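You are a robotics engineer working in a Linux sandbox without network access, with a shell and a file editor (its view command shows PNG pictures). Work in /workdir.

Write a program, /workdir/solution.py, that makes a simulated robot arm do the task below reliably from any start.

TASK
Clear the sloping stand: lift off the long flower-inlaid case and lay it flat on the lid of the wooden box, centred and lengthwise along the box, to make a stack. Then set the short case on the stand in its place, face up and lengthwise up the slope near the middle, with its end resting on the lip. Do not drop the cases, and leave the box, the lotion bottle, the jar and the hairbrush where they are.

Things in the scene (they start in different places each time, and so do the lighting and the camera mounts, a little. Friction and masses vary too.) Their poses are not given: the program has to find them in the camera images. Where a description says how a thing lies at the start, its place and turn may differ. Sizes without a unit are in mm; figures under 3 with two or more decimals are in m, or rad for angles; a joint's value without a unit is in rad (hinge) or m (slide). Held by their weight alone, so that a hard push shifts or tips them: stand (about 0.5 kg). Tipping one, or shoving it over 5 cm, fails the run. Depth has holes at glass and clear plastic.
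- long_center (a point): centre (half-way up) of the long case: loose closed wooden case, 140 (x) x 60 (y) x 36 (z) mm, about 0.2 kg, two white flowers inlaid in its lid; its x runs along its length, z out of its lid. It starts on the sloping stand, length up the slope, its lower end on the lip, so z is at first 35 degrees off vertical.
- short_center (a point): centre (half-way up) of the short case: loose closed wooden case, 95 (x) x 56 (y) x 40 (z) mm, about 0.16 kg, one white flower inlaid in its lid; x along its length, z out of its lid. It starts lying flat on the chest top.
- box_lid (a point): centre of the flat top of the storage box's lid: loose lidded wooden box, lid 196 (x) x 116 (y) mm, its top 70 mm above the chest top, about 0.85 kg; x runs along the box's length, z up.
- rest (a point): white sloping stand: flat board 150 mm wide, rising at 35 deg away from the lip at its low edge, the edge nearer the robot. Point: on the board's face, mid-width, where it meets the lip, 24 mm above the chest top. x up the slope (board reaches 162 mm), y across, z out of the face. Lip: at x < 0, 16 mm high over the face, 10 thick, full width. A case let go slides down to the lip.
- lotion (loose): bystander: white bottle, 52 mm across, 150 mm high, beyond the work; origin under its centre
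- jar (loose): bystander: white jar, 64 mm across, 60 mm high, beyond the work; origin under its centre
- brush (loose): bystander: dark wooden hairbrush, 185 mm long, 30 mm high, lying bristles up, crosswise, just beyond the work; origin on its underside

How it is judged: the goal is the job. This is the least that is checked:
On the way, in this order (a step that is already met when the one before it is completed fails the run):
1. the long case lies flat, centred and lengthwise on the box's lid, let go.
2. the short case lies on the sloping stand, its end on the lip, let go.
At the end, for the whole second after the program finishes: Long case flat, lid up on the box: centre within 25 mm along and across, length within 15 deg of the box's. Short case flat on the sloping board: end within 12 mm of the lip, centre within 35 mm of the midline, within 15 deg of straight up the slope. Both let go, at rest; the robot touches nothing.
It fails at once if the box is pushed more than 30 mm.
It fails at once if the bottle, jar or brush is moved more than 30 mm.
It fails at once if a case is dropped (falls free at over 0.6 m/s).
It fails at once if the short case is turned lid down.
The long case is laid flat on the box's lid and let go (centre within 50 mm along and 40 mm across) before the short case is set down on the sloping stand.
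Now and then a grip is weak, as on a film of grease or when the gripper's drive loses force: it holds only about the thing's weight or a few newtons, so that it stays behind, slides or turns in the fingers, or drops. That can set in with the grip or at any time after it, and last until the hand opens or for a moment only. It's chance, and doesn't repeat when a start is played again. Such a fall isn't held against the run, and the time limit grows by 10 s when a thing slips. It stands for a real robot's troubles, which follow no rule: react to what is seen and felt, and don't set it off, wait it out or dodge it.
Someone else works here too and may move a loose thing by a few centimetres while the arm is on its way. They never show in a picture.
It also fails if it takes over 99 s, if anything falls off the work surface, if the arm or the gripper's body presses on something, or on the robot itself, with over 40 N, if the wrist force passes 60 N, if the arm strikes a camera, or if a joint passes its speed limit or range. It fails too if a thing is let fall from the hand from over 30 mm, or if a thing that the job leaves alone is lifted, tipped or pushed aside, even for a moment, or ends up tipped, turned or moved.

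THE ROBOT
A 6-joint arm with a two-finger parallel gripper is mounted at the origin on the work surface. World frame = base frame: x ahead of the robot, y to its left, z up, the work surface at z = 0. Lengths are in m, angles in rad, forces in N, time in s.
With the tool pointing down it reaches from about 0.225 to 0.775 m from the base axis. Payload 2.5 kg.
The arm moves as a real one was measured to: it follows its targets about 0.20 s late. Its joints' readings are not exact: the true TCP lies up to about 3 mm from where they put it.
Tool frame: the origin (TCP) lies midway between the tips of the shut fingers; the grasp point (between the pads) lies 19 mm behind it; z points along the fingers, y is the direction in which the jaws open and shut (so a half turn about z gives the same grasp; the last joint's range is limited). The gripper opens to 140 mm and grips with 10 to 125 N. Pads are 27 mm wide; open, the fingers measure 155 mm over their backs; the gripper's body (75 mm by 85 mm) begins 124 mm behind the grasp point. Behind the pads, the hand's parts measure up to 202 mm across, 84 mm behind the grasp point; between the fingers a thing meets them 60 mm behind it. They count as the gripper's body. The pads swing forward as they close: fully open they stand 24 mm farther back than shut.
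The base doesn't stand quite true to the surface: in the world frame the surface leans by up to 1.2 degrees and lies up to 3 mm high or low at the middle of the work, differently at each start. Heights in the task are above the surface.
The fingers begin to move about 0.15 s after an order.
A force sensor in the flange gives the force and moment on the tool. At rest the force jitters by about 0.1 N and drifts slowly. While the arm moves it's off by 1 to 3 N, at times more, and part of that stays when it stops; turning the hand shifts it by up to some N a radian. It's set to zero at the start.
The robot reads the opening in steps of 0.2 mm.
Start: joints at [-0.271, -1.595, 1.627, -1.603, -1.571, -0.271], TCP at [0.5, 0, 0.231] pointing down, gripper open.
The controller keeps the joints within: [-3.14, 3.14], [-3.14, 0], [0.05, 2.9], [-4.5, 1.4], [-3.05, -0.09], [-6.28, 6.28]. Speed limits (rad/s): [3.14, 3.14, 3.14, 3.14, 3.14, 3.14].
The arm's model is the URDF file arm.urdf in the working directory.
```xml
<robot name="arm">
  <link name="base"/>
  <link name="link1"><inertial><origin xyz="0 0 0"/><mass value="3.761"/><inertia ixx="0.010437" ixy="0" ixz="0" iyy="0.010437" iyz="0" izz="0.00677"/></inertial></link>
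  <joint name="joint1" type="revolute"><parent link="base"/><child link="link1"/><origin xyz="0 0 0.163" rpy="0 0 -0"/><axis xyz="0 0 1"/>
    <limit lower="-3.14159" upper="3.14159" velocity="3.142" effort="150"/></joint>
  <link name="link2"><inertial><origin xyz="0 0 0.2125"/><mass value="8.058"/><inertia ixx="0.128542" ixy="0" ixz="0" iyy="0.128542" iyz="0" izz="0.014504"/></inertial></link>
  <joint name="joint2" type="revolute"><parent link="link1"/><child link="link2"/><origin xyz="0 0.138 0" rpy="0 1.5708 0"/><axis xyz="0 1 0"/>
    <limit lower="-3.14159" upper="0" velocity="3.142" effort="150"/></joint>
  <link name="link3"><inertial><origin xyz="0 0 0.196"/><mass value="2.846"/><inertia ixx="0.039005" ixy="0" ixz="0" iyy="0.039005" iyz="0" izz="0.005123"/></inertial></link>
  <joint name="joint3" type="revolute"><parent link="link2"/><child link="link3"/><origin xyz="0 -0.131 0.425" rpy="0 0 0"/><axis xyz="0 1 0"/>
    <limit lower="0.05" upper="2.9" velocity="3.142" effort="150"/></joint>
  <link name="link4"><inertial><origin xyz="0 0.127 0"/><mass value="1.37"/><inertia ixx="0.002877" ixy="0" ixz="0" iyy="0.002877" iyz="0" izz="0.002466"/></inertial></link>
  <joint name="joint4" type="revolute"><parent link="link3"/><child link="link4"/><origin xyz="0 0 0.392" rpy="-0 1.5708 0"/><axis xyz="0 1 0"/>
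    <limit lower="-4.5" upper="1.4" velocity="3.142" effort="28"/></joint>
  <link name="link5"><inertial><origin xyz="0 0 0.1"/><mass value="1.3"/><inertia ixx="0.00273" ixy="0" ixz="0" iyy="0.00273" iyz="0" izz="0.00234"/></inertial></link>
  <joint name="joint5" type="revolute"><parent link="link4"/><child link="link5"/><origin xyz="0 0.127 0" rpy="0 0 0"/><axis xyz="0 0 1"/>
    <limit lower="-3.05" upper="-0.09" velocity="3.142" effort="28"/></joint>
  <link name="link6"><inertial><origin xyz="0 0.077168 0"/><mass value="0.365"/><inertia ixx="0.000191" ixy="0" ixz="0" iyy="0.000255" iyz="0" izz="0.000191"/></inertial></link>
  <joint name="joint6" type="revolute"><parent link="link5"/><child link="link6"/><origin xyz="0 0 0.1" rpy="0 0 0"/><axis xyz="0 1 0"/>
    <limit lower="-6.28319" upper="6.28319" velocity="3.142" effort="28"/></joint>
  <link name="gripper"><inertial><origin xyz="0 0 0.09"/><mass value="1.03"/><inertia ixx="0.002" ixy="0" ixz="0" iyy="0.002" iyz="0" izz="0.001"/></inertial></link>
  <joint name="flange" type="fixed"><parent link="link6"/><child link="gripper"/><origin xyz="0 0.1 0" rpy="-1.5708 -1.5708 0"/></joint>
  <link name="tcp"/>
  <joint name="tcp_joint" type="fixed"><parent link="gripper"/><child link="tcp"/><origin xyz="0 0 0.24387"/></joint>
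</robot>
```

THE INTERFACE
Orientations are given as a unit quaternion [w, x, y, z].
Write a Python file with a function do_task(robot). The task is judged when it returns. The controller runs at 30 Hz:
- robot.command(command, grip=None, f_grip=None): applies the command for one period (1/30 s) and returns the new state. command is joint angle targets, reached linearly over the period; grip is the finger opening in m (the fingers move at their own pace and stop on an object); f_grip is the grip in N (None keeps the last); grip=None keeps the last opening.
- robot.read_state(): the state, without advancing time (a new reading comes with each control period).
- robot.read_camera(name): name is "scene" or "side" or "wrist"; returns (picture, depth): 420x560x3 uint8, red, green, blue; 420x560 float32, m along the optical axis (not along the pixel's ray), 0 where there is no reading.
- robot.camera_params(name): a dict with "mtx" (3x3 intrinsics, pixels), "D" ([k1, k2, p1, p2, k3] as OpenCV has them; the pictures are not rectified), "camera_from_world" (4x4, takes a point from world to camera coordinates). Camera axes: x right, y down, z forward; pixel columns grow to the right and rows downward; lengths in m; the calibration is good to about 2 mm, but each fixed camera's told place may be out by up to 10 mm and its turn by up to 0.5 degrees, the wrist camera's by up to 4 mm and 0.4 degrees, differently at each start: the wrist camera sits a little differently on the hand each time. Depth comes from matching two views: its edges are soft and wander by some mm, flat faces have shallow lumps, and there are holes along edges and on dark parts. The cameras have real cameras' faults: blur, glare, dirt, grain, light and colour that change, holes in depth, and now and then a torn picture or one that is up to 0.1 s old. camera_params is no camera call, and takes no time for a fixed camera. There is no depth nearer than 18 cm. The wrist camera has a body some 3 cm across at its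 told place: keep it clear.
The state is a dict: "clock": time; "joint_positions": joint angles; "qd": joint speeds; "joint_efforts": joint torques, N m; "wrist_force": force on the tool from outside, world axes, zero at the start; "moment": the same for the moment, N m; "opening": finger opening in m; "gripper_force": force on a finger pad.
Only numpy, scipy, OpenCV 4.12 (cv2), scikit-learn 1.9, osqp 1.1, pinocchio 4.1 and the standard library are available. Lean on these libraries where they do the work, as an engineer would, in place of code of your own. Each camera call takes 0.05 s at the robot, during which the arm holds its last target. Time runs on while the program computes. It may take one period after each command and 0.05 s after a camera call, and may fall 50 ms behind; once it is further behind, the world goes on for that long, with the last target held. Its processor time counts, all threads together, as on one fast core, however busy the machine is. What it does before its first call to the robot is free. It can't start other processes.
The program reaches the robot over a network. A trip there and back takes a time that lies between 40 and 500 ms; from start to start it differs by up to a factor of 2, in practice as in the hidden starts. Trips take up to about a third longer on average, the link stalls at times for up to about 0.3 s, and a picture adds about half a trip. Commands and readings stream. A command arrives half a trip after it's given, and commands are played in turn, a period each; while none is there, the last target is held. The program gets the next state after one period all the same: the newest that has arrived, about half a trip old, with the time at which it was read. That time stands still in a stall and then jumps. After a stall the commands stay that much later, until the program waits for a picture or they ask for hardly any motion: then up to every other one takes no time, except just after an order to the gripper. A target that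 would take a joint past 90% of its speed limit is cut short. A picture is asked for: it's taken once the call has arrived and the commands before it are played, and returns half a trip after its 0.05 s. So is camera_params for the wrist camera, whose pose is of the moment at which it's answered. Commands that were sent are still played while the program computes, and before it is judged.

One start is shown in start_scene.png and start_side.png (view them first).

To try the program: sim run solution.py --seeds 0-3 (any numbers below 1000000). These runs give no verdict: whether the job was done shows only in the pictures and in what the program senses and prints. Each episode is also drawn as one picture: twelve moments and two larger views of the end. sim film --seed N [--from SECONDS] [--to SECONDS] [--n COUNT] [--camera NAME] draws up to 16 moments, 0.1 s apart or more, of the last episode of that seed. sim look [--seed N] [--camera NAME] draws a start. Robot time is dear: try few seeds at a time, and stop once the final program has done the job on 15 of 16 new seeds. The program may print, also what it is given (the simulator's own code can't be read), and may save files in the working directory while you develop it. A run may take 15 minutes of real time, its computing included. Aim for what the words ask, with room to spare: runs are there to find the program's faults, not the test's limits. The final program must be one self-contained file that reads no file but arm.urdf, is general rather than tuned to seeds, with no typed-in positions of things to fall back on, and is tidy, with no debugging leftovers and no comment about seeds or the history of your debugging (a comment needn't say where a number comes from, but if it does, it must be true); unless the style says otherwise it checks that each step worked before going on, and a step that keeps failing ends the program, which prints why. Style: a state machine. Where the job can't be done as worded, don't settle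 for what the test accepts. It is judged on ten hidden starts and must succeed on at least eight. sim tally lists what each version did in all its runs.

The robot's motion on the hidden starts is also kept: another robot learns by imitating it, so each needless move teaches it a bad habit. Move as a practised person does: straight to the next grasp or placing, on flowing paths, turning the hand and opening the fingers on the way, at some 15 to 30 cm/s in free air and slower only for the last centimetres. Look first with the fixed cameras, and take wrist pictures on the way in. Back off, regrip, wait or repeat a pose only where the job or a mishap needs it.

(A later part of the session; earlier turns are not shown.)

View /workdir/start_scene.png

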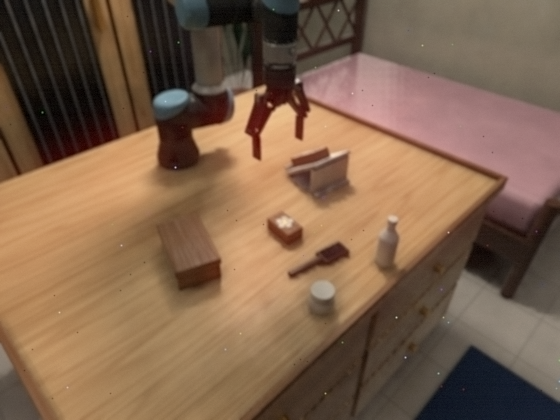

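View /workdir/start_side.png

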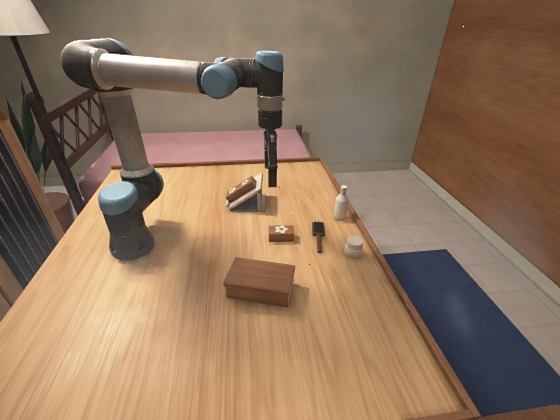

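```bash
cd /workdir; python3 show.py 63678 7.8 9.5 2; python3 show.py 50315; cp pics/m.png pics/g.png; python3 show.py 63678
```

View /workdir/pics/g.png

View /workdir/pics/m.png

```text
7.83 [ 572.3 -194.7  128.5] [ 569.7 -195.   130.2] 0.066 0.0589 27.3 [-0.4  0.3 -1.9] [-0.02  0.04 -0.  ]
7.89 [ 578.2 -193.9  123.6] [ 569.7 -195.   130.2] 0.066 0.0589 27.3 [-0.2  0.2 -1.7] [-0.03  0.04  0.  ]
7.96 [ 586.6 -192.6  115.3] [ 569.7 -195.   130.2] 0.066 0.0589 27.3 [-0.2  0.3 -1.9] [-0.02  0.04  0.  ]
8.02 [ 594.2 -191.5  104.7] [ 569.8 -195.   130.2] 0.066 0.0589 27.3 [-0.3  0.2 -1.7] [-0.    0.05 -0.  ]
8.07 [ 598.  -190.9   96.3] [ 570.3 -194.9  129.9] 0.066 0.0589 27.3 [-0.8  0.1 -1.6] [-0.03  0.12  0.  ]
8.15 [ 599.4 -190.7   91.3] [ 572.3 -194.7  128.4] 0.066 0.063 0.0 [-0.9  0.3  0.7] [-0.04  0.11 -0.01]
8.22 [ 599.9 -190.6   87.6] [ 576.1 -194.4  125.5] 0.0 0.0659 0.0 [-0.9 -0.   0.9] [-0.03  0.12  0.01]
8.29 [ 600.1 -190.5   84.8] [ 582.5 -193.5  119.2] 0.0 0.0659 0.0 [-0.8  0.5  1.4] [-0.02  0.03 -0.01]
8.36 [ 600.2 -190.5   82.7] [ 588.2 -192.6  111.6] 0.0 0.0659 0.0 [-0.1 -0.4  0.2] [-0.01 -0.02  0.  ]
8.41 [ 600.2 -190.5   81.8] [ 591.8 -192.   105.8] 0.0 0.0659 0.0 [0.4 0.1 0.5] [-0.02 -0.05  0.01]
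8.49 [ 600.2 -190.5   81.8] [ 595.8 -191.3   97.7] 0.0 0.0659 0.0 [ 0.6  0.2 -0.2] [-0.03 -0.01  0.  ]
8.56 [ 600.2 -190.5   81.8] [ 597.7 -190.9   92.6] 0.0 0.0637 0.6 [0.  4.2 0.8] [ 0.9   0.01 -0.  ]
8.62 [ 600.2 -190.5   81.8] [ 599.5 -191.2   90.6] 0.0 0.0591 21.2 [-6.4  2.4 33.7] [ 0.78  1.71 -0.16]
8.69 [ 600.2 -190.5   81.8] [ 601.  -191.5   88.8] 0.0 0.0591 21.7 [-5.8  1.9 36.2] [ 0.87  1.59 -0.17]
8.74 [ 600.2 -190.5   81.8] [ 601.4 -191.5   87.7] 0.0 0.0591 22.3 [-6.8  2.6 38.7] [ 1.03  1.81 -0.16]
8.82 [ 600.2 -190.5   81.8] [ 601.7 -191.5   86.6] 0.11 0.0591 22.9 [-7.3  2.9 40.1] [ 1.16  1.98 -0.16]
8.89 [ 600.2 -190.5   81.8] [ 601.9 -191.5   86.2] 0.11 0.0591 23.2 [-7.5  3.6 40.9] [ 1.22  2.05 -0.15]
8.95 [ 600.2 -190.5   81.8] [ 601.9 -191.5   86. ] 0.11 0.0591 23.3 [-7.6  3.5 41.1] [ 1.24  2.08 -0.15]
9.02 [ 600.2 -190.5   81.8] [ 602.  -191.5   85.9] 0.11 0.0591 23.4 [-7.7  3.4 41.4] [ 1.26  2.1  -0.15]
9.08 [ 600.2 -190.5   81.8] [ 602.  -191.5   85.9] 0.11 0.0591 23.5 [-8.5  3.9 42.6] [ 1.35  2.33 -0.14]
9.48 [ 600.2 -190.5   83. ] [ 600.2 -190.5   81.8] 0.11 0.11 0.0 [-0.2  0.   0.2] [-0.03  0.03  0.  ]
```

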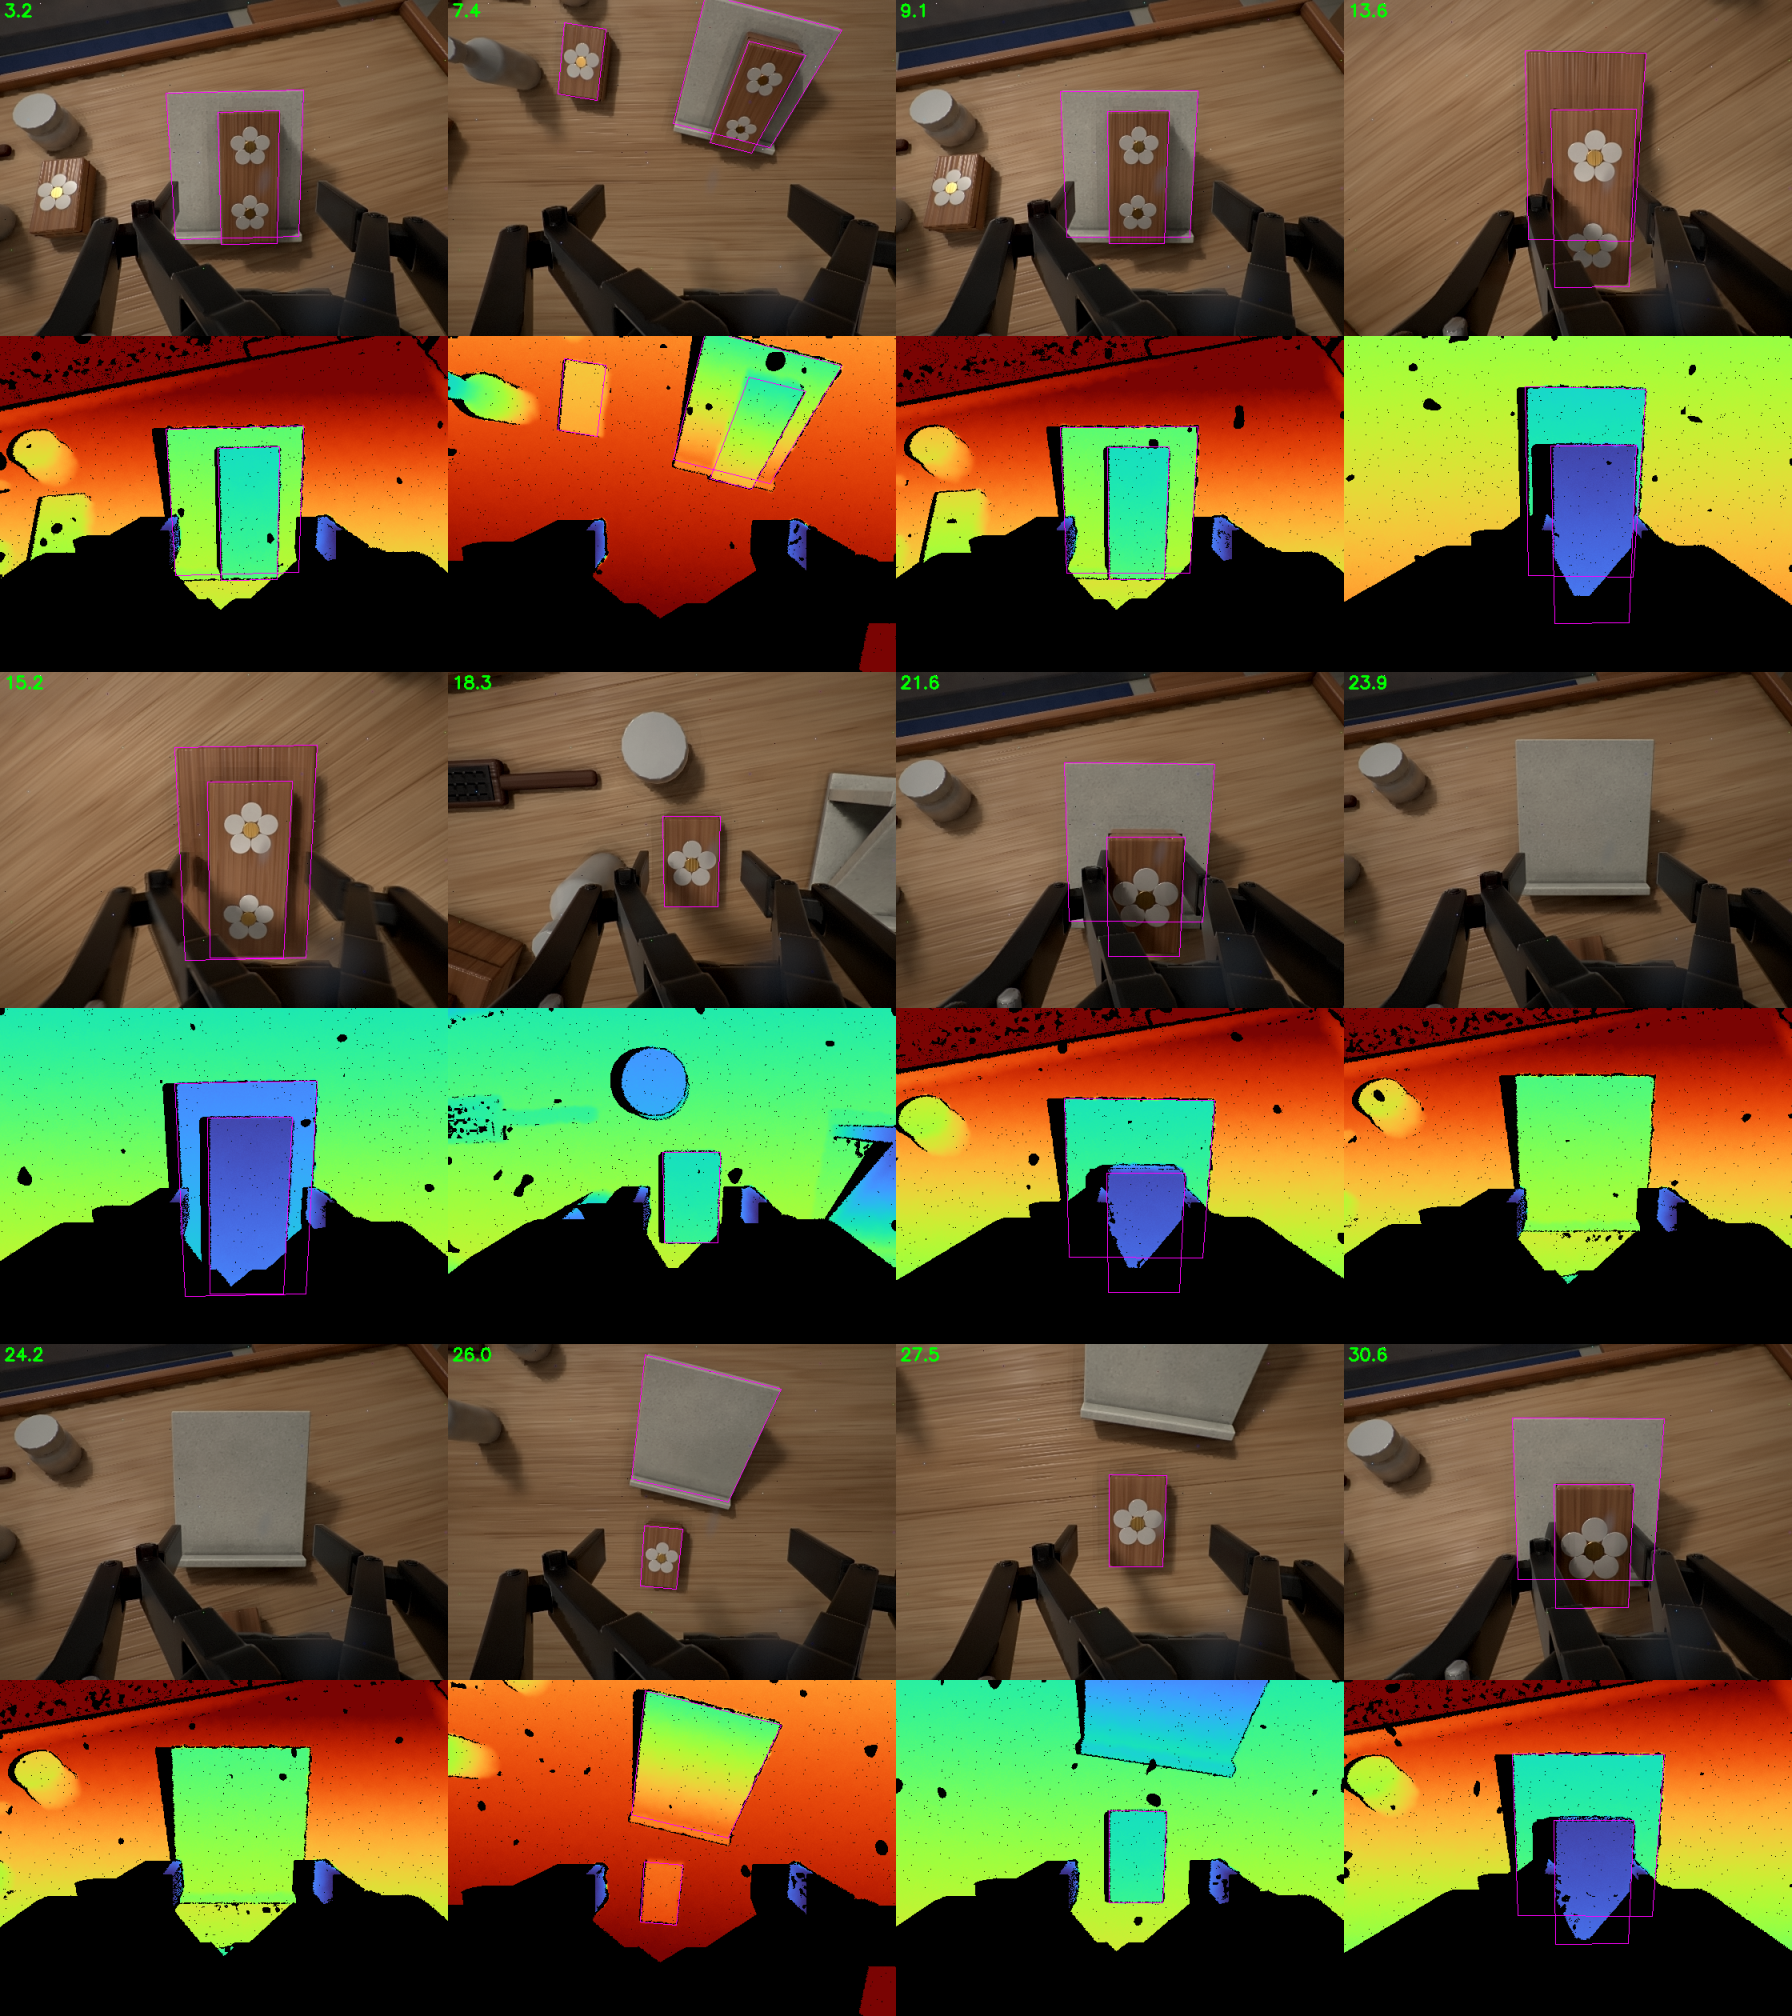

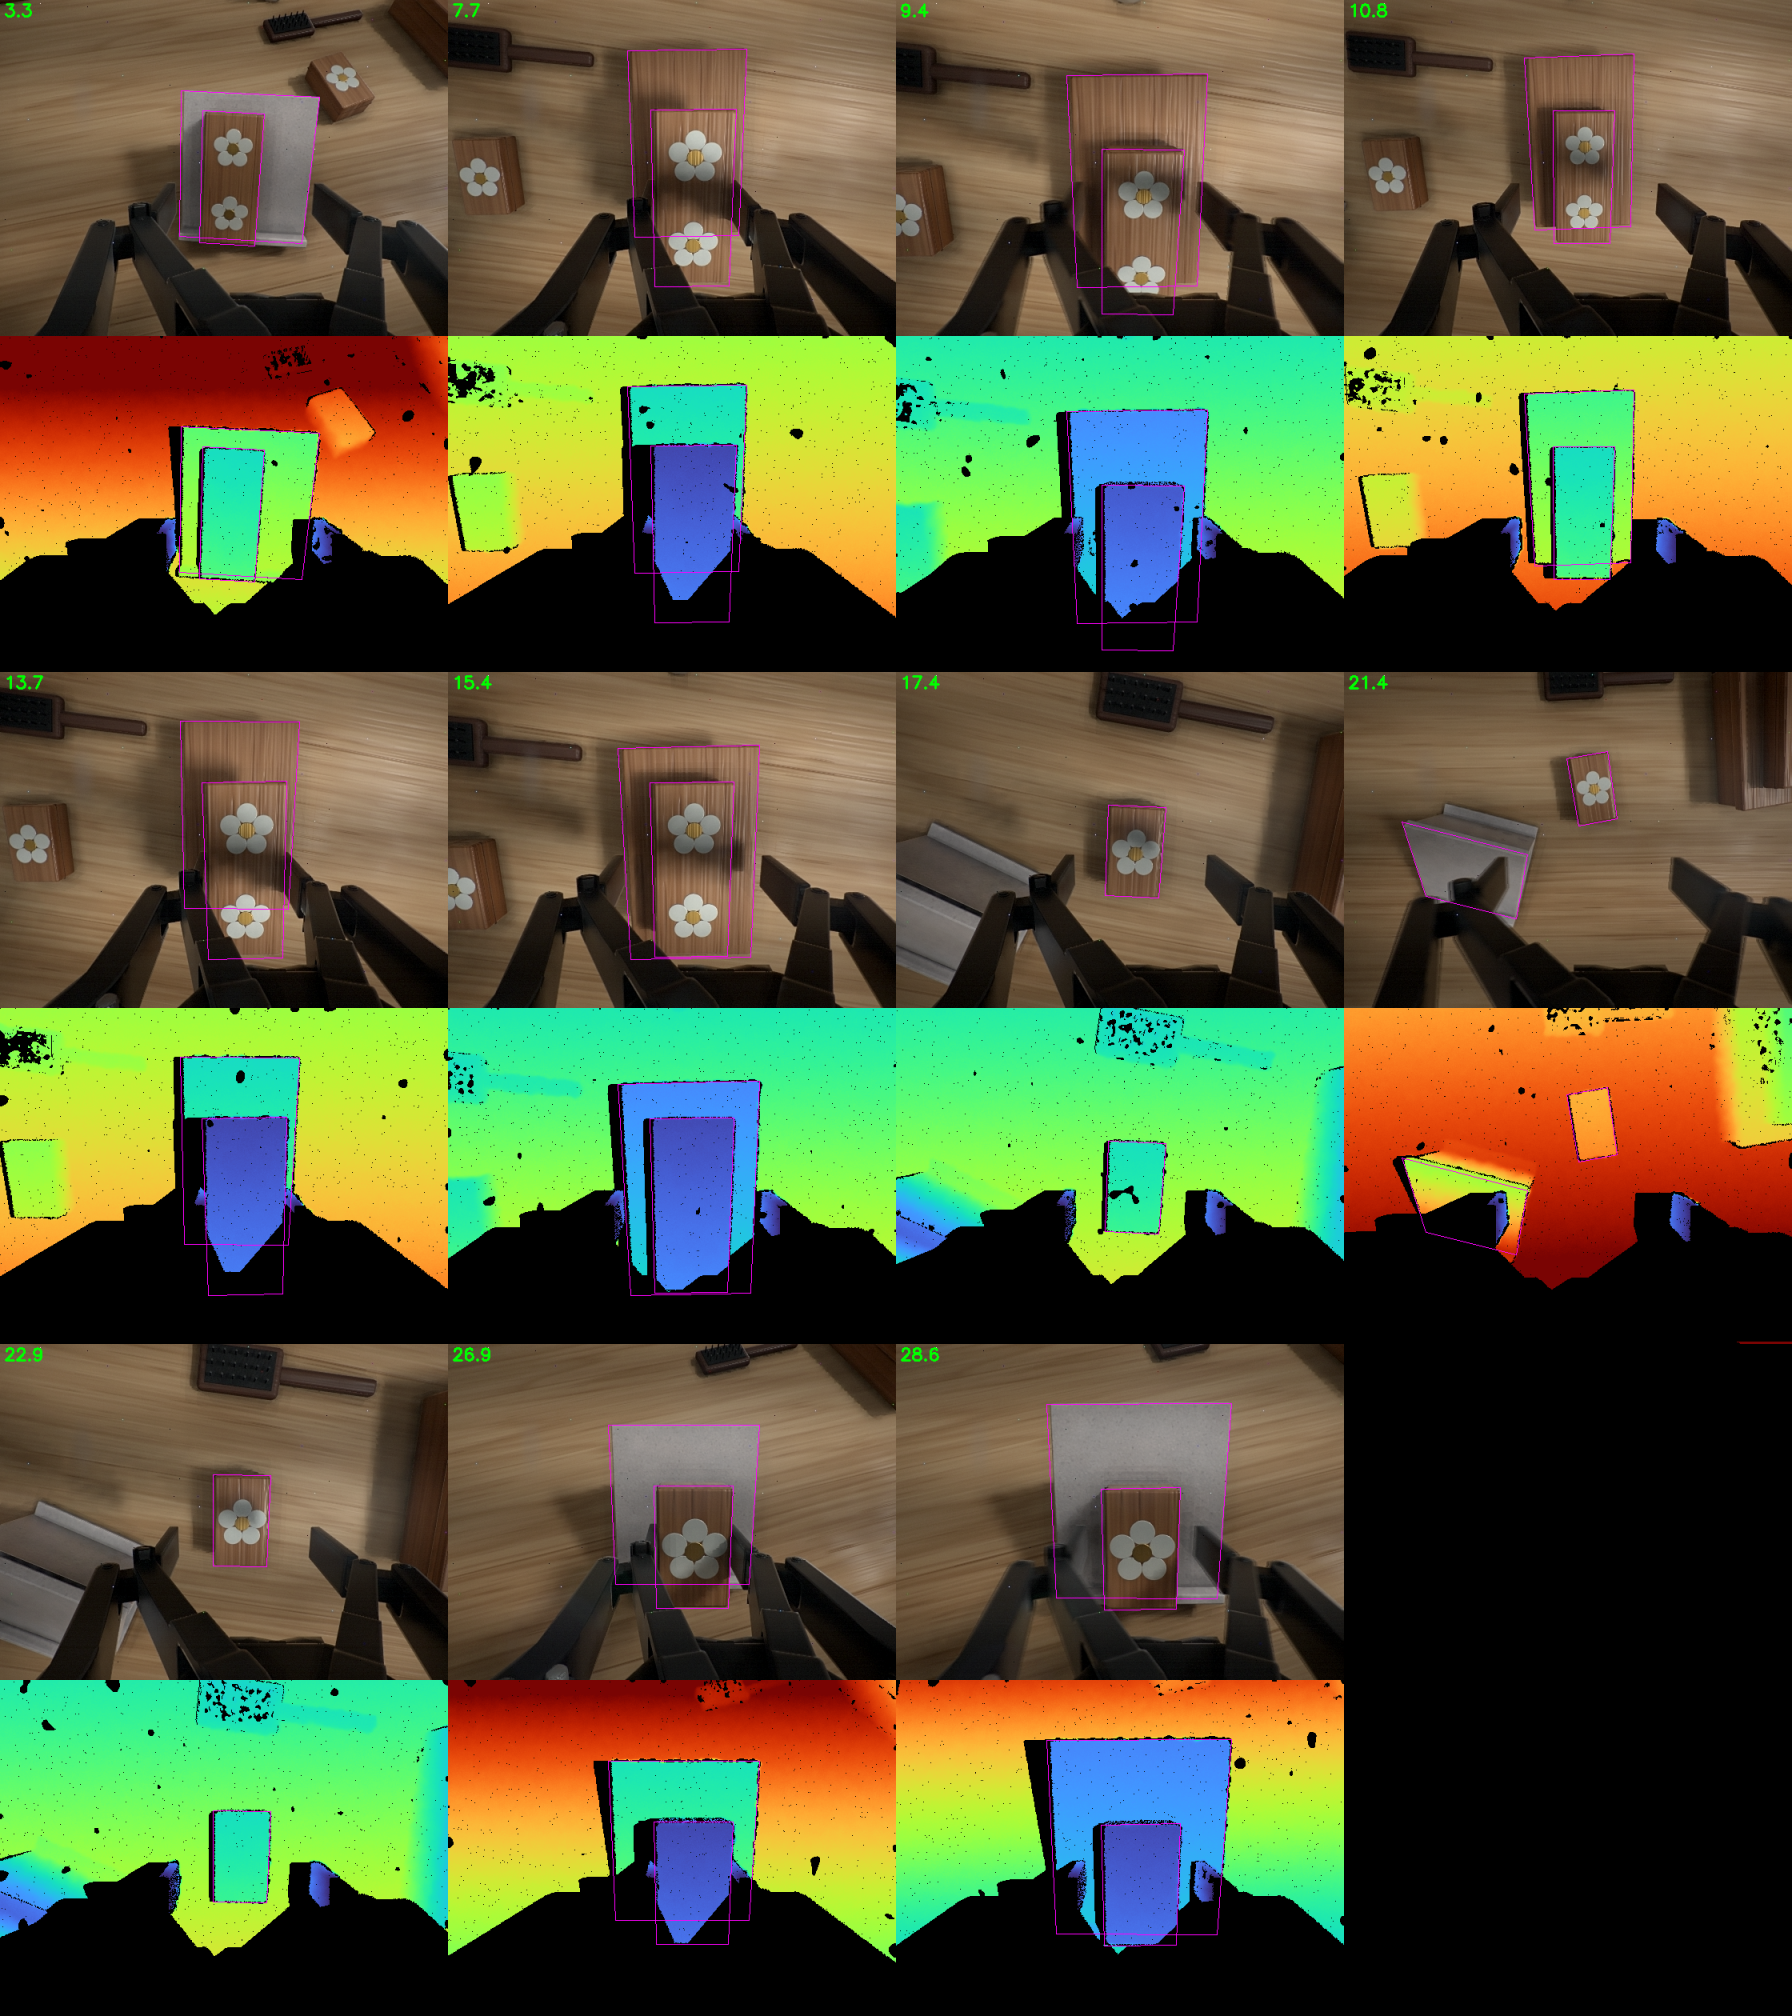

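```bash
cd /workdir; python3 - <<'E'
from ed import edit
edit('GRIP_FORCE = 25.0','GRIP_FORCE = 18.0          # light, so that a case pressed on something yields in the fingers\nTURNING_GRIP_FORCE = 28.0  # for a case held by its end',
'f_grip=GRIP_FORCE','f_grip=self.grip_force',
'        self.opening = 0.14\n','        self.opening, self.grip_force = 0.14, GRIP_FORCE\n',
'''        opening, arm.opening = arm.opening, 0.0
''','''        opening, arm.opening = arm.opening, 0.0
        arm.grip_force = TURNING_GRIP_FORCE if case in self.scene.upset else GRIP_FORCE
''',
'TIME_LIMIT = 92.0','TIME_LIMIT = 99.0',
'''        # Short of the box's centre, so that the held case doesn't hide the lid from the camera.
        aside = 0.010 if''','''        # Plumb over its place on the stand; short of it on the box, or the case would hide the lid.
        aside = HOVER_HEIGHT * np.tan(SLOPE) if''',
'HOVER_HEIGHT = 0.050','HOVER_HEIGHT = 0.045',
'steps = (clear, 0.028), (clear, 0.010), (gap, SET_GAP)','steps = (1.5 * clear, 0.026), (clear, 0.010), (gap, SET_GAP)',
'''        pose = view.find_face(self.scene.size[name], self.scene.pose[name], reach, np.radians(30), least_seen)''','''        guess = self.scene.pose[name]
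        pose = view.find_face(self.scene.size[name], guess, reach, np.radians(30), least_seen)''',
'pose, vertical = facing(pose, FORWARD),','pose, vertical = facing(pose, guess[:3, 0]),',
'        pose = facing(self.pose[case], FORWARD)\n','        pose = self.pose[case]\n',
'look = facing(scene.pose[case], FORWARD) @','look = scene.pose[case] @',
'''        self.held = facing(np.linalg.inv(arm.pose) @ self.picked_from, FORWARD)''','''        self.held = np.linalg.inv(arm.pose) @ self.picked_from''',
'''        scene.pose[case], scene.size[case] = spot @ shift(z=size[2]), size
''','''        along = spot[:3, 0]
''',
'''            lid = (spot @ lying)[:3, :3] @ lid
            scene.upset[case] = Turn(lid, rising=lid)
            scene.pose[case], scene.size[case] = frame(scene.pose[case][:3, 3], spot[:3, 2], lid), SIZE[case][::-1]
''','''            along, size = (spot @ lying)[:3, :3] @ lid, SIZE[case][::-1]
            scene.upset[case] = Turn(lid=along, rising=along)
        scene.pose[case] = facing(frame(spot[:3, 3], spot[:3, 2], along), FORWARD) @ shift(z=size[2])
        scene.size[case] = size
''',
'''            if (patch & level).sum() < 30:
                return None
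''','',
'''            face = level & (labels == np.bincount(labels[patch & level]).argmax())
''','''            face = level & (labels == np.bincount(labels[patch & level], minlength=1).argmax())
            if face.sum() < 50:
                return None
''',
'def search(views','def locate(views','place, score = search(','place, score = locate(','place, _ = search(','place, _ = locate(')
E
cat solution.py; awk 'length>118' solution.py
```

```text
"""Move the long case from the sloping stand to the box's lid, then the short case to the stand.

The cameras first give every thing's rough place. On the way in to each grasp and each placing, one
wrist picture gives the exact pose of the flat face that matters. `Job` is the state machine.

Poses are 4x4 matrices in the world frame. A thing's pose is that of the centre of its upper face,
with x along its length and z out of the face.
"""
from enum import Enum, auto
from itertools import product
from typing import NamedTuple

import cv2
import numpy as np
import pinocchio as pin
from scipy.interpolate import BSpline, CubicHermiteSpline, CubicSpline
from scipy.optimize import least_squares
from scipy.spatial import cKDTree
from scipy.spatial.transform import Rotation

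cv2.setNumThreads(1)

# ---------------------------------------------------------------------------------- the things

SIZE = {
    "long": (0.140, 0.060, 0.036),
    "short": (0.095, 0.056, 0.040),
    "box": (0.196, 0.116, 0.070),
    "stand": (0.172, 0.150, 0.008),    # the board, with the strip under the lip
}
SUPPORT = {"long": "box", "short": "stand"}    # where each case goes, in the order of the job
SLOPE = np.radians(35)
LIP_THICKNESS, LIP_HEIGHT = 0.010, 0.016
LIP_X = LIP_THICKNESS - SIZE["stand"][0] / 2   # the lip's inner face, in the board's frame
BOARD_HEIGHT = 0.024 - LIP_X * np.sin(SLOPE)   # of the board's centre

# ---------------------------------------------------------------------------------- the motion

PERIOD = 1 / 30
LEAD = 0.11                # s by which targets run ahead, against the arm's lag
SPEED, ACCELERATION = 0.28, 0.8
TURN_SPEED, JOINT_SPEED = 1.2, 1.5
CONTACT_SPEED = 0.025
SETTLE_TIME = 0.1          # for the arm to catch up before a wrist picture
ELBOW_LIMIT = 2.81         # folded further, the wrist comes near the shoulder
GRIP_FORCE = 18.0          # light, so that a case pressed on something yields in the fingers
TURNING_GRIP_FORCE = 28.0  # for a case held by its end
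BUMP_FORCE = 18.0
TIP_HEIGHT = 0.007         # of the TCP over the underside of a grasped case
LOOK_HEIGHT = 0.075        # of the TCP over its grasp pose, for the wrist picture
HOVER_HEIGHT = 0.045       # of a held case over its goal, for the wrist picture
SET_GAP = 0.0018           # left under a case, so that it isn't pressed down
LIP_GAP = 0.004            # left between the short case and the lip; it slides the rest
CLEARANCE = 0.030          # wanted between hand or load and anything it passes
WRIST_CLEARANCE = 0.09     # wanted around the wrist's joints when the hand leans far over
MAX_MISHAPS = 6            # for each case
TIME_LIMIT = 99.0

FORWARD, UP = np.array([1.0, 0.0, 0.0]), np.array([0.0, 0.0, 1.0])
ANY_YAW = np.radians(np.arange(-90, 90, 15))


# ==================================================================================== geometry

def shift(x=0.0, y=0.0, z=0.0):
    pose = np.eye(4)
    pose[:3, 3] = x, y, z
    return pose


def turn(axis, angle):
    pose = np.eye(4)
    pose[:3, :3] = Rotation.from_euler(axis, angle).as_matrix()
    return pose


def frame(origin, z_axis, x_hint):
    """The pose at `origin` with the given z axis and x as near `x_hint` as can be."""
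    y_axis = np.cross(z_axis, x_hint)
    y_axis /= np.linalg.norm(y_axis)
    pose = shift(*origin)
    pose[:3, :3] = np.column_stack([np.cross(y_axis, z_axis), y_axis, z_axis])
    return pose


def apply(pose, points):
    """Transform points by one pose, or by each of a stack of poses."""
    return points @ np.swapaxes(pose[..., :3, :3], -1, -2) + pose[..., None, :3, 3]


def angle_between(a, b):
    return np.arccos(np.clip(a @ b, -1, 1))


def facing(pose, direction):
    """`pose`, or its half turn about z, whichever has x along `direction`."""
    return pose if pose[:3, 0] @ direction >= 0 else pose @ turn("z", np.pi)


def lattice(low, high, step):
    axes = [np.linspace(a, b, int(np.ceil((b - a) / step)) + 1) for a, b in zip(low, high)]
    return np.stack(np.meshgrid(*axes, indexing="ij"), -1).reshape(-1, len(axes))


def block(size, step):
    """Points on the surface of a block that hangs from its upper face."""
    low, high = np.array([-size[0] / 2, -size[1] / 2, -size[2]]), np.array([size[0] / 2, size[1] / 2, 0])
    points = lattice(low, high, step)
    return points[(np.isclose(points, low) | np.isclose(points, high)).any(1)]


def block_distance(points, size):
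    """Distance of points from a block that hangs from its upper face; negative inside it."""
    beyond = np.abs(points + [0, 0, size[2] / 2]) - np.array(size) / 2
    return np.linalg.norm(np.maximum(beyond, 0), axis=-1) + np.minimum(beyond.max(-1), 0)


def fit_plane(points, tolerance, viewpoint):
    """Centre and normal, towards `viewpoint`, of the plane through most of the points."""
    points = near = points[::1 + len(points) // 2000]
    for _ in range(4):
        centre = near.mean(0)
        normal = np.linalg.eigh(np.cov(near.T))[1][:, 0]
        error = np.abs((points - centre) @ normal)
        near = points[error <= max(tolerance, 2 * np.median(error))]
    return centre, normal * np.sign(normal @ (viewpoint - centre))


def hand_points(opening):
    """Points on the outside of the hand, in the tool frame."""
    tip = -0.024 * (opening / 0.14) ** 2
    pad = opening / 2 + 0.008
    outline = np.array([(pad, tip), (pad, tip - 0.035), (pad + 0.005, tip - 0.040),
                        (pad + 0.005, tip - 0.068), (pad + 0.023, tip - 0.074), (0.066, -0.175)])
    knots = np.linspace(0, len(outline) - 1, 16)
    y, z = (np.interp(knots, np.arange(len(outline)), column) for column in outline.T)
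    fingers = [np.column_stack([np.full_like(y, x), side * y, z]) for x in (-0.014, 0, 0.014) for side in (-1, 1)]
    body = apply(shift(z=-0.143), block((0.080, 0.080, 0.160), 0.04))
    return np.vstack(fingers + [body])


TOOL_DOWN = turn("x", np.pi)    # a tool frame in the frame of the face it points at


# ================================================================================== perception

class Camera:
    """Takes pictures and rectifies them."""

    def __init__(self, robot, name, scale=1.0):
        self.robot, self.name = robot, name
        params = robot.camera_params(name)
        self.pose = np.linalg.inv(params["camera_from_world"])
        self.matrix = np.diag([scale, scale, 1.0]) @ params["mtx"]
        width, height = int(560 * scale), int(420 * scale)
        self.maps = cv2.initUndistortRectifyMap(params["mtx"], np.asarray(params["D"]), None,
                                                self.matrix, (width, height), cv2.CV_32FC1)
        u, v = np.meshgrid(np.arange(width), np.arange(height))
        self.rays = (np.dstack([u, v, np.ones_like(u)]) @ np.linalg.inv(self.matrix).T).astype(np.float32)

    def read(self):
        colour, depth = (cv2.remap(image, *self.maps, cv2.INTER_NEAREST)
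                         for image in self.robot.read_camera(self.name))
        return colour, cv2.medianBlur(depth, 3)


class View:
    """A rectified picture with the pose it was taken from."""

    def __init__(self, camera, colour, depth, pose):
        self.camera, self.colour, self.depth, self.pose = camera, colour, depth, pose
        self.valid = depth > 0
        self.origin = pose[:3, 3]
        self.rays = cv2.transform(camera.rays, pose[:3, :3])
        self.points = self.rays * depth[..., None] + self.origin.astype(np.float32)
        self._patches = {}

    def project(self, points):
        """Row, column and depth of world points, and whether they are in the picture."""
        projection = np.eye(4)
        projection[:3, :3] = self.camera.matrix
        local = apply((projection @ np.linalg.inv(self.pose)).astype(np.float32), points.reshape(-1, 3))
        u, v, depth = local.T.reshape(3, *points.shape[:-1])
        column, row = (np.rint(w / np.maximum(depth, 0.01)).astype(np.int32) for w in (u, v))
        shown = (row >= 0) & (row < self.depth.shape[0]) & (column >= 0) & (column < self.depth.shape[1])
        return row * shown, column * shown, depth, shown

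    def gap(self, points):
        """How far behind each point the seen surface lies; very negative where nothing is seen."""
        row, column, depth, shown = self.project(points)
        return self.depth[row, column] * shown - depth

    def solid_points(self, table):
        """Points of things on the table, without the smear that depth has behind edges."""
        kernel = np.ones((3, 3), np.uint8)
        jump = cv2.dilate(self.depth, kernel) - cv2.erode(self.depth, kernel)
        firm = self.valid & (jump < 9 * self.depth / self.camera.matrix[0, 0])
        points = self.points[firm & (self.points[..., 2] < 0.18)]
        height = (points - table[:3, 3]) @ table[:3, 2]
        return points[(height > 0.015) & in_reach(points)]

    def table(self):
        """The work surface's pose."""
        points = self.points[::2, ::2][self.valid[::2, ::2]]
        points = points[in_reach(points) & (np.abs(points[:, 2]) < 0.035)]
        if len(points) < 1000:
            return None
        return frame(*fit_plane(points, 0.002, self.origin), FORWARD)

    def patches(self, blur):
        """(mask, centre, normal) of the patches that are flat at a scale of `blur` pixels."""
        if blur not in self._patches:
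            inverse = 1 / np.maximum(self.depth, 0.05)
            weight = self.valid.astype(np.float32)
            coarse, fine = (cv2.GaussianBlur(inverse * weight, (0, 0), sigma)
                            / np.maximum(cv2.GaussianBlur(weight, (0, 0), sigma), 1e-3) for sigma in (blur, blur / 2))
            flat = self.valid & (np.abs(coarse - fine) * self.depth ** 2 < 0.0005)
            flat = cv2.morphologyEx(flat.astype(np.uint8), cv2.MORPH_OPEN, np.ones((3, 3), np.uint8))
            count, labels, stats, _ = cv2.connectedComponentsWithStats(flat, connectivity=4)
            masks = [labels == label for label in range(1, count) if stats[label, cv2.CC_STAT_AREA] >= 60]
            self._patches[blur] = [(mask, *fit_plane(self.points[mask], 0.001, self.origin)) for mask in masks]
        return self._patches[blur]

    def contradicts(self, size, pose):
        """Whether the picture sees through the place where a face should be."""
        return (self.gap(template(size, pose)[0]) > 0.010).mean() > 0.08

    def supports(self, size, pose):
        """Whether the picture shows most of a face where it should be."""
        there = np.abs(self.gap(template(size, pose)[0])) < 0.006
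        return there.mean() > 0.6 and not self.contradicts(size, pose)

    def shows_flower(self, size, pose):
        """Whether a case's face has a part much whiter than its wood; None if the face isn't seen."""
        half = np.array([0.45 * size[0], 0.4 * size[1], 0])
        points = apply(pose, lattice(-half, half, 0.003))
        row, column, _, _ = self.project(points)
        red, _, blue = cv2.blur(self.colour, (3, 3))[row, column][np.abs(self.gap(points)) < 0.008].T + 1.0
        whiteness = blue * blue / red    # bright and not brown
        if len(whiteness) < 0.4 * len(points):
            return None
        return bool(np.percentile(whiteness, 90) > 1.7 * np.percentile(whiteness, 40))

    def find_face(self, size, guess, reach, tilt, least_seen=0.1):
        """The pose of a rectangular face within `reach` and `tilt` of `guess`, or None."""
        for blur in (1.2, 2.5):    # the coarser scale also parts faces that meet in a soft crease
            candidates = []
            for mask, centre, normal in self.patches(blur):
                distance = block_distance(apply(np.linalg.inv(guess), centre[None]), (*size[:2], 0))[0]
                if distance < reach and angle_between(normal, guess[:3, 2]) < tilt:
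                    candidates.append((-mask.sum() * np.exp(-distance / reach), mask, centre, normal))
            for _, mask, centre, normal in sorted(candidates, key=lambda c: c[0])[:10]:
                pose = self._fit_face(np.array(size[:2]) / 2, guess, mask, centre, normal, least_seen)
                if pose is not None and np.linalg.norm(pose[:3, 3] - guess[:3, 3]) < reach:
                    return pose
        return None

    def _fit_face(self, half, guess, patch, centre, normal, least_seen):
        """Fit a rectangle that covers the rays which end on a plane and none that pass through it."""
        if np.linalg.norm(self.points[patch] - centre, axis=1).max() > 2 * np.linalg.norm(half):
            return None
        for _ in range(2):
            height = self.points @ normal.astype(np.float32) - np.float32(centre @ normal)
            level = self.valid & (np.abs(height) < 0.0025)
            # Glare leaves holes in a face: join its pieces across them.
            joined = level | (~self.valid & (cv2.dilate(level.astype(np.uint8), np.ones((5, 5), np.uint8)) > 0))
            labels = cv2.connectedComponents(joined.astype(np.uint8), connectivity=4)[1]
            face = level & (labels == np.bincount(labels[patch & level], minlength=1).argmax())
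            if face.sum() < 50:
                return None
            centre, normal = fit_plane(self.points[face], 0.001, self.origin)
        through = self.valid & (height < -0.005)
        plane = frame(centre, normal, guess[:3, 0])

        def on_plane(mask):
            rays = self.rays[mask]
            depth = (centre - self.origin) @ normal / np.minimum(rays @ normal, -1e-3)
            return (self.origin + rays * depth[:, None] - centre) @ plane[:3, :2]

        def outside(points, fit):
            cos, sin = np.cos(fit[2]), np.sin(fit[2])
            return (np.abs((points - fit[:2]) @ [[cos, -sin], [sin, cos]]) - half).max(1)

        face_mask = face.astype(np.uint8)
        rim = on_plane(face & (cv2.erode(face_mask, np.ones((3, 3), np.uint8)) == 0))
        beyond = on_plane(through & (cv2.dilate(face_mask, np.ones((11, 11), np.uint8)) > 0))
        inner, passing = on_plane(face), on_plane(through)
        seen = cv2.contourArea(cv2.convexHull(rim.astype(np.float32))) / (4 * half.prod())
        if not least_seen < seen < 1.25:
            return None

        guessed = (guess[:3, 3] - centre) @ plane[:3, :2]

        def residuals(fit):
            return np.r_[np.maximum(outside(rim, fit) + 0.002, 0), np.maximum(0.002 - outside(beyond, fit), 0),
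                         0.01 * (fit[:2] - guessed)]

        yaw = (np.radians(cv2.minAreaRect(rim.astype(np.float32))[2]) + np.pi / 4) % (np.pi / 2) - np.pi / 4
        for yaw in (yaw, yaw - np.copysign(np.pi / 2, yaw)):
            axes = turn("z", yaw)[:2, :2]
            low, high = (rim @ axes).min(0), (rim @ axes).max(0)
            if (high - low > 2 * half + 0.015).any():
                continue
            start = axes @ np.clip(guessed @ axes, high - half, low + half)
            fit = least_squares(residuals, np.r_[start, yaw], loss="soft_l1", f_scale=0.002,
                                x_scale=[0.01, 0.01, 0.2], ftol=1e-4, max_nfev=20).x
< truncated lines 307-775 >
...---- moving

    def load_points(self):
        size = self.scene.size[self.case]
        return np.vstack([hand_points(size[1]), apply(self.held, block(size, 0.02))])

    def can_reach(self, tool):
        """Whether the arm can take a tool pose with ease, its wrist clear of everything."""
        path = self.arm.solve(spline([self.arm.pose, tool], 10))
        if path is None or path[-1, 2] > ELBOW_LIMIT - 0.1:
            return False
        wrist = self.arm.wrist_points(path[-1])
        return self.scene.clearance(np.eye(4)[None], wrist, [self.case])[0] > WRIST_CLEARANCE

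    def travel(self, goal, opening=None):
        """Go to `goal` on the lowest arc that clears everything; False if cut short."""
        start = self.arm.pose
        if self.held is None:
            points, ignore = hand_points(max(self.arm.opening, opening)), []
        else:
            points, ignore = self.load_points(), [self.case]
        paths, margins = [], []
        for rise in np.arange(0, 0.16, 0.025):
            if self.low:
                controls = [start, start @ shift(z=-0.035), moved(start @ shift(z=-0.07), rise * UP)]
            else:
                controls = [start] + [moved(start, rise * UP)] * int(rise > 0)
            path = spline(controls + [moved(goal @ shift(z=-0.015), rise * UP), goal])
            room = self.scene.clearance(path, points, ignore)
            wanted = np.minimum(CLEARANCE, np.min([
                room[end] + 0.25 * np.linalg.norm(path[:, :3, 3] - path[end, :3, 3], axis=1)
                for end in (0, -1)], axis=0))
            if self.arm.solve(path) is not None:
                paths.append(path)
                margins.append(min(0, (room - wanted).min()))
                if margins[-1] > -0.003:
                    break
        if not paths:
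            raise Stuck(f"the {self.case} case or its goal is out of the arm's reach")
        path = paths[np.argmax(np.array(margins) > max(margins) - 0.003)]
        lifting = self.low and self.held is not None
        arrived = self.arm.follow(path, opening, 2 * CONTACT_SPEED if lifting else SPEED, alarm=self.alarm())
        self.low = not arrived and not (self.held is not None and self.dropped())
        self.arm.hold(SETTLE_TIME)
        return arrived

    def lower(self, controls, speed):
        """Go down through the given tool poses, slowly at the end; False if cut short."""
        self.low = True
        return self.arm.follow(spline([self.arm.pose] + controls, 30), end_speed=speed, alarm=self.alarm())

    def open_hand(self, opening):
        self.arm.opening, self.held = opening, None
        if not self.arm.hold(2.0, until=lambda: self.arm.state["opening"] > opening - 0.004):
            raise Stuck("the fingers don't open")

    def interrupted(self, retry):
        """The state to go on with when a move with a case in the hand was cut short."""
        if not self.dropped():
            return self.mishap("bumped into something", retry)
        self.held, then = None, State.SEARCH
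        # Lost this near to where it lay or was to lie, it is most likely there.
        for place in self.picked_from, self.scene.goal(self.case):
            if np.linalg.norm(place[:3, 3] - self.scene.pose[self.case][:3, 3]) < 0.07:
                self.scene.pose[self.case], then = place, State.APPROACH
        return self.mishap(f"the {self.case} case slipped out of the hand", then)

    def plan_turn(self, lid):
        """Choose the end on which to stand a case that lies on its side or its lid."""
        case, scene = self.case, self.scene
        options = []
        for side in (-1, 1):
            scene.upset[case] = Turn(lid, side * scene.pose[case][:3, 0])
            tool, _ = scene.plan_grasp(case)
            if self.can_reach(tool):
                options.append((scene.best_opening(case, tool)[1], scene.upset[case]))
        if not options:
            raise Stuck(f"can't reach the {case} case to turn it lid up")
        scene.upset[case] = max(options, key=lambda option: option[0])[1]

    def next_case(self):
        error = np.linalg.inv(self.scene.goal(self.case)) @ self.scene.pose[self.case]
        self.say("the {} case lies in its place, off by {:.0f} mm along, {:.0f} mm across, {:.0f} deg".format(
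            self.case, *np.abs(1000 * error[:2, 3]), np.degrees(np.arcsin(abs(error[1, 0])))))
        self.to_do.pop(0)
        self.mishaps = 0
        return State.APPROACH if self.to_do else State.WITHDRAW

    # -------------------------------------------------------------------------------- states

    def survey(self):
        fixed = self.fixed_views()
        self.scene = survey_scene([self.wrist_view()] + fixed)
        if self.scene is None:
            return self.mishap("can't find the box, the stand and the cases", State.SURVEY)
        return State.APPROACH

    def approach(self):
        case, scene = self.case, self.scene
        grasp, opening = scene.plan_grasp(case)
        look = grasp @ shift(z=-LOOK_HEIGHT)
        if case in scene.upset:
            look = scene.pose[case] @ shift(z=0.05) @ TOOL_DOWN
        if not self.travel(look, opening):
            return self.mishap("bumped into something", State.SEARCH)
        view = self.wrist_view()
        if not self.confirm(view, case, least_seen=0.4):
            return self.mishap(f"the {case} case isn't where it was", State.SEARCH)
        if self.mishaps and case not in scene.upset and view.shows_flower(SIZE[case], scene.pose[case]) is False:
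            return self.mishap(f"the {case} case doesn't show its lid", State.SEARCH)
        for name in SUPPORT.values():
            if np.linalg.norm(scene.pose[name][:3, 3] - scene.pose[case][:3, 3]) < 0.1:
                self.measure(view, name, least_seen=0.3)
        return self.next_case() if scene.in_place(case) else State.DESCEND

    def descend(self):
        grasp, self.arm.opening = self.scene.plan_grasp(self.case)
        if not self.lower([grasp @ shift(z=-0.06), grasp @ shift(z=-0.04), grasp], 3 * CONTACT_SPEED):
            return self.mishap("bumped into something on the way to the grasp", State.APPROACH)
        return State.GRIP

    def grip(self):
        arm, case = self.arm, self.case
        opening, arm.opening = arm.opening, 0.0
        arm.grip_force = TURNING_GRIP_FORCE if case in self.scene.upset else GRIP_FORCE
        width = self.scene.size[case][1]
        arm.hold(2.0, until=lambda: arm.state["opening"] < width + 0.002)
        firm = lambda: arm.state["gripper_force"] > GRIP_FORCE / 2
        gripped = firm() or arm.hold(0.5, until=firm)
        if abs(arm.state["opening"] - width) > 0.005:
            self.open_hand(opening)
            return self.mishap(f"the fingers missed the {case} case", State.APPROACH)
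        if not gripped:
            self.open_hand(width + 0.016)
            return self.mishap("the grip is weak", State.GRIP)
        self.picked_from = self.scene.pose[case]
        self.held = np.linalg.inv(arm.pose) @ self.picked_from
        return State.SET_ASIDE if case in self.scene.upset else State.CARRY

    def carry(self):
        case, scene = self.case, self.scene
        # Plumb over its place on the stand; short of it on the box, or the case would hide the lid.
        aside = HOVER_HEIGHT * np.tan(SLOPE) if SUPPORT[case] == "stand" else -0.030
        if not self.travel(scene.goal(case) @ shift(aside, 0, HOVER_HEIGHT) @ np.linalg.inv(self.held)):
            return self.interrupted(State.CARRY)
        view = self.wrist_view()
        if self.dropped():
            return self.interrupted(State.CARRY)
        tool = view.pose @ np.linalg.inv(self.mount)
        expected = tool @ self.held
        seen = view.find_face(SIZE[case], expected, 0.07, np.radians(75), 0.15)
        if seen is not None:
            self.held = np.linalg.inv(tool) @ facing(seen, expected[:3, 0])
        elif view.contradicts(SIZE[case], expected):
            if self.arm.state["gripper_force"] > 2:
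                return self.mishap(f"can't make out the {case} case in the hand", State.SET_ASIDE)
            self.held = None
            return self.mishap(f"the {case} case is gone from the hand", State.SEARCH)
        if not self.confirm(view, SUPPORT[case]):
            return self.mishap(f"can't find the {SUPPORT[case]}", State.CARRY)
        if seen is None:
            return State.PLACE
        # The case is midway between the pads; any offset seen there is the camera's own.
        self.mount = shift(y=-self.held[1, 3]) @ self.mount
        if angle_between(seen[:3, 2], expected[:3, 2]) > np.radians(12):
            usable = self.can_reach(scene.goal(case) @ np.linalg.inv(self.held))
            return self.mishap(f"the {case} case has turned in the fingers",
                               State.CARRY if usable else State.SET_ASIDE)
        return State.PLACE

    def place(self):
        # On the stand, come down clear of the lip and only then close in on it.
        gap, clear = (LIP_GAP, 0.010) if SUPPORT[self.case] == "stand" else (0.0, 0.0)
        goal, to_tool = self.scene.goal(self.case), np.linalg.inv(self.held)
        steps = (1.5 * clear, 0.026), (clear, 0.010), (gap, SET_GAP)
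        arrived = self.lower([goal @ shift(x, 0, z) @ to_tool for x, z in steps], CONTACT_SPEED)
        self.arm.hold(2 * PERIOD)
        if self.dropped():
            return self.interrupted(State.CARRY)
        if not arrived and (np.linalg.inv(goal) @ self.scene.pose[self.case])[2, 3] > 0.010:
            return self.interrupted(State.CARRY)
        return State.RELEASE

    def release(self):
        arm, case, scene = self.arm, self.case, self.scene
        scene.pose[case] = arm.pose @ self.held
        arm.opening, self.held = scene.best_opening(case, arm.pose)[0], None
        arm.hold(0.3)
        view = self.wrist_view()
        if arm.state["opening"] < SIZE[case][1] + 0.012:
            self.open_hand(arm.opening)
            view = self.wrist_view()
        self.measure(view, SUPPORT[case], reach=0.03)
        if not (self.confirm(view, case, reach=0.03, least_seen=0.2) and scene.in_place(case)):
            return self.mishap(f"the {case} case doesn't lie right", State.APPROACH)
        return self.next_case()

    def withdraw(self):
        if self.low:
            self.arm.follow(spline([self.arm.pose, self.arm.pose @ shift(z=-0.08)], 20))
        return State.DONE

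    def search(self):
        case, scene = self.case, self.scene
        for spot in self.likely_spots(scene.pose.pop(case)[:3, 3]):
            if not self.travel(overview(spot), 0.14):
                continue
            view = self.wrist_view()
            # A falling case may have knocked other things.
            for name in list(scene.pose):
                self.measure(view, name, least_seen=0.5)
            size, pose = find_fallen(view, scene.table, case, spot)
            if pose is None:
                continue
            scene.pose[case], scene.size[case] = facing(pose, FORWARD), size
            standing = scene.bystanders[view.gap(scene.bystanders) < 0.02]
            scene.set_bystanders(np.vstack([standing, view.solid_points(scene.table)]), margin=0.008)
            scene.upset.pop(case, None)
            if size != SIZE[case]:
                self.say(f"the {case} case lies on its side")
                return State.INSPECT
            if view.shows_flower(size, pose) is False:
                self.say(f"the {case} case lies lid down")
                self.plan_turn(-pose[:3, 2])
            return State.APPROACH
        raise Stuck(f"can't find the {case} case")

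    def likely_spots(self, last):
        """Where to look for a lost case: where it last was, then where the fixed cameras see something new."""
        yield last
        scene = self.scene
        points = agreed_points([levelled(view, scene.table) for view in self.fixed_views()], scene.table)
        points = points[(scene.block_distance(points) > 0.012) & (scene.tree.query(points)[0] > 0.02)]
        if len(points):
            crowd = cKDTree(points).query_ball_point(points, 0.04, return_length=True)
            yield points[crowd.argmax()]
        yield last - 0.08 * FORWARD

    def inspect(self):
        case, scene = self.case, self.scene
        pose, (_, width, height) = scene.pose[case], scene.size[case]
        room = lambda side: scene.block_distance(apply(pose, np.array([[0, side * 0.07, -0.02]])), [case])[0]
        for side in sorted((-1, 1), key=room, reverse=True):
            face = pose @ shift(0, side * width / 2, -height / 2) @ turn("x", -side * np.pi / 2)
            tool = pose @ turn("x", -side * np.radians(30)) @ shift(z=0.15) @ TOOL_DOWN
            if self.can_reach(tool) and self.travel(tool, 0.14):
                view = self.wrist_view()
                seen = view.find_face(SIZE[case], face, 0.03, np.radians(20), 0.4)
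                flower = view.shows_flower(SIZE[case], face if seen is None else seen)
                if flower is not None:
                    self.plan_turn(face[:3, 2] * (1 if flower else -1))
                    return State.APPROACH
        raise Stuck(f"can't see which way the {case} case faces")

    def set_aside(self):
        case, scene = self.case, self.scene
        length, width, height = size = scene.size[case]
        self.held[1, 3] = 0
        pose = self.arm.pose @ self.held
        lying = shift(z=height)
        if case in scene.upset:
            lid, rising = (direction @ pose[:3, :3] for direction in scene.upset[case])
            lying = shift(z=length / 2) @ turn("y", -np.copysign(np.pi / 2, rising[0])) @ shift(z=height / 2)
            size = height, width, length
        to_tool, points = lying @ np.linalg.inv(self.held), self.load_points()
        for spot in scene.spots_near(pose):
            way = [spot @ shift(z=z) @ to_tool for z in (0.05, 0.025, 0.006)]
            if scene.clearance(np.array(way), points, [case, "table"]).min() > 0.04 and self.can_reach(way[-1]):
                break
        else:
            raise Stuck(f"there's no room to lay the {case} case down")
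        if not self.travel(way[0]):
            return self.interrupted(State.SET_ASIDE)
        self.lower(way[1:], CONTACT_SPEED)
        self.arm.hold(SETTLE_TIME)
        self.open_hand(width + 0.04)

        along = spot[:3, 0]
        if scene.upset.pop(case, None) is not None and size != SIZE[case]:
            # It stands on its end now, and the next turn is to bring the lid up.
            along, size = (spot @ lying)[:3, :3] @ lid, SIZE[case][::-1]
            scene.upset[case] = Turn(lid=along, rising=along)
        scene.pose[case] = facing(frame(spot[:3, 3], spot[:3, 2], along), FORWARD) @ shift(z=size[2])
        scene.size[case] = size
        return State.APPROACH


def do_task(robot):
    try:
        Job(robot).run()
    except Stuck as reason:
        print(f"Giving up: {reason}.")
    else:
        print("Both cases are in their places.")
```

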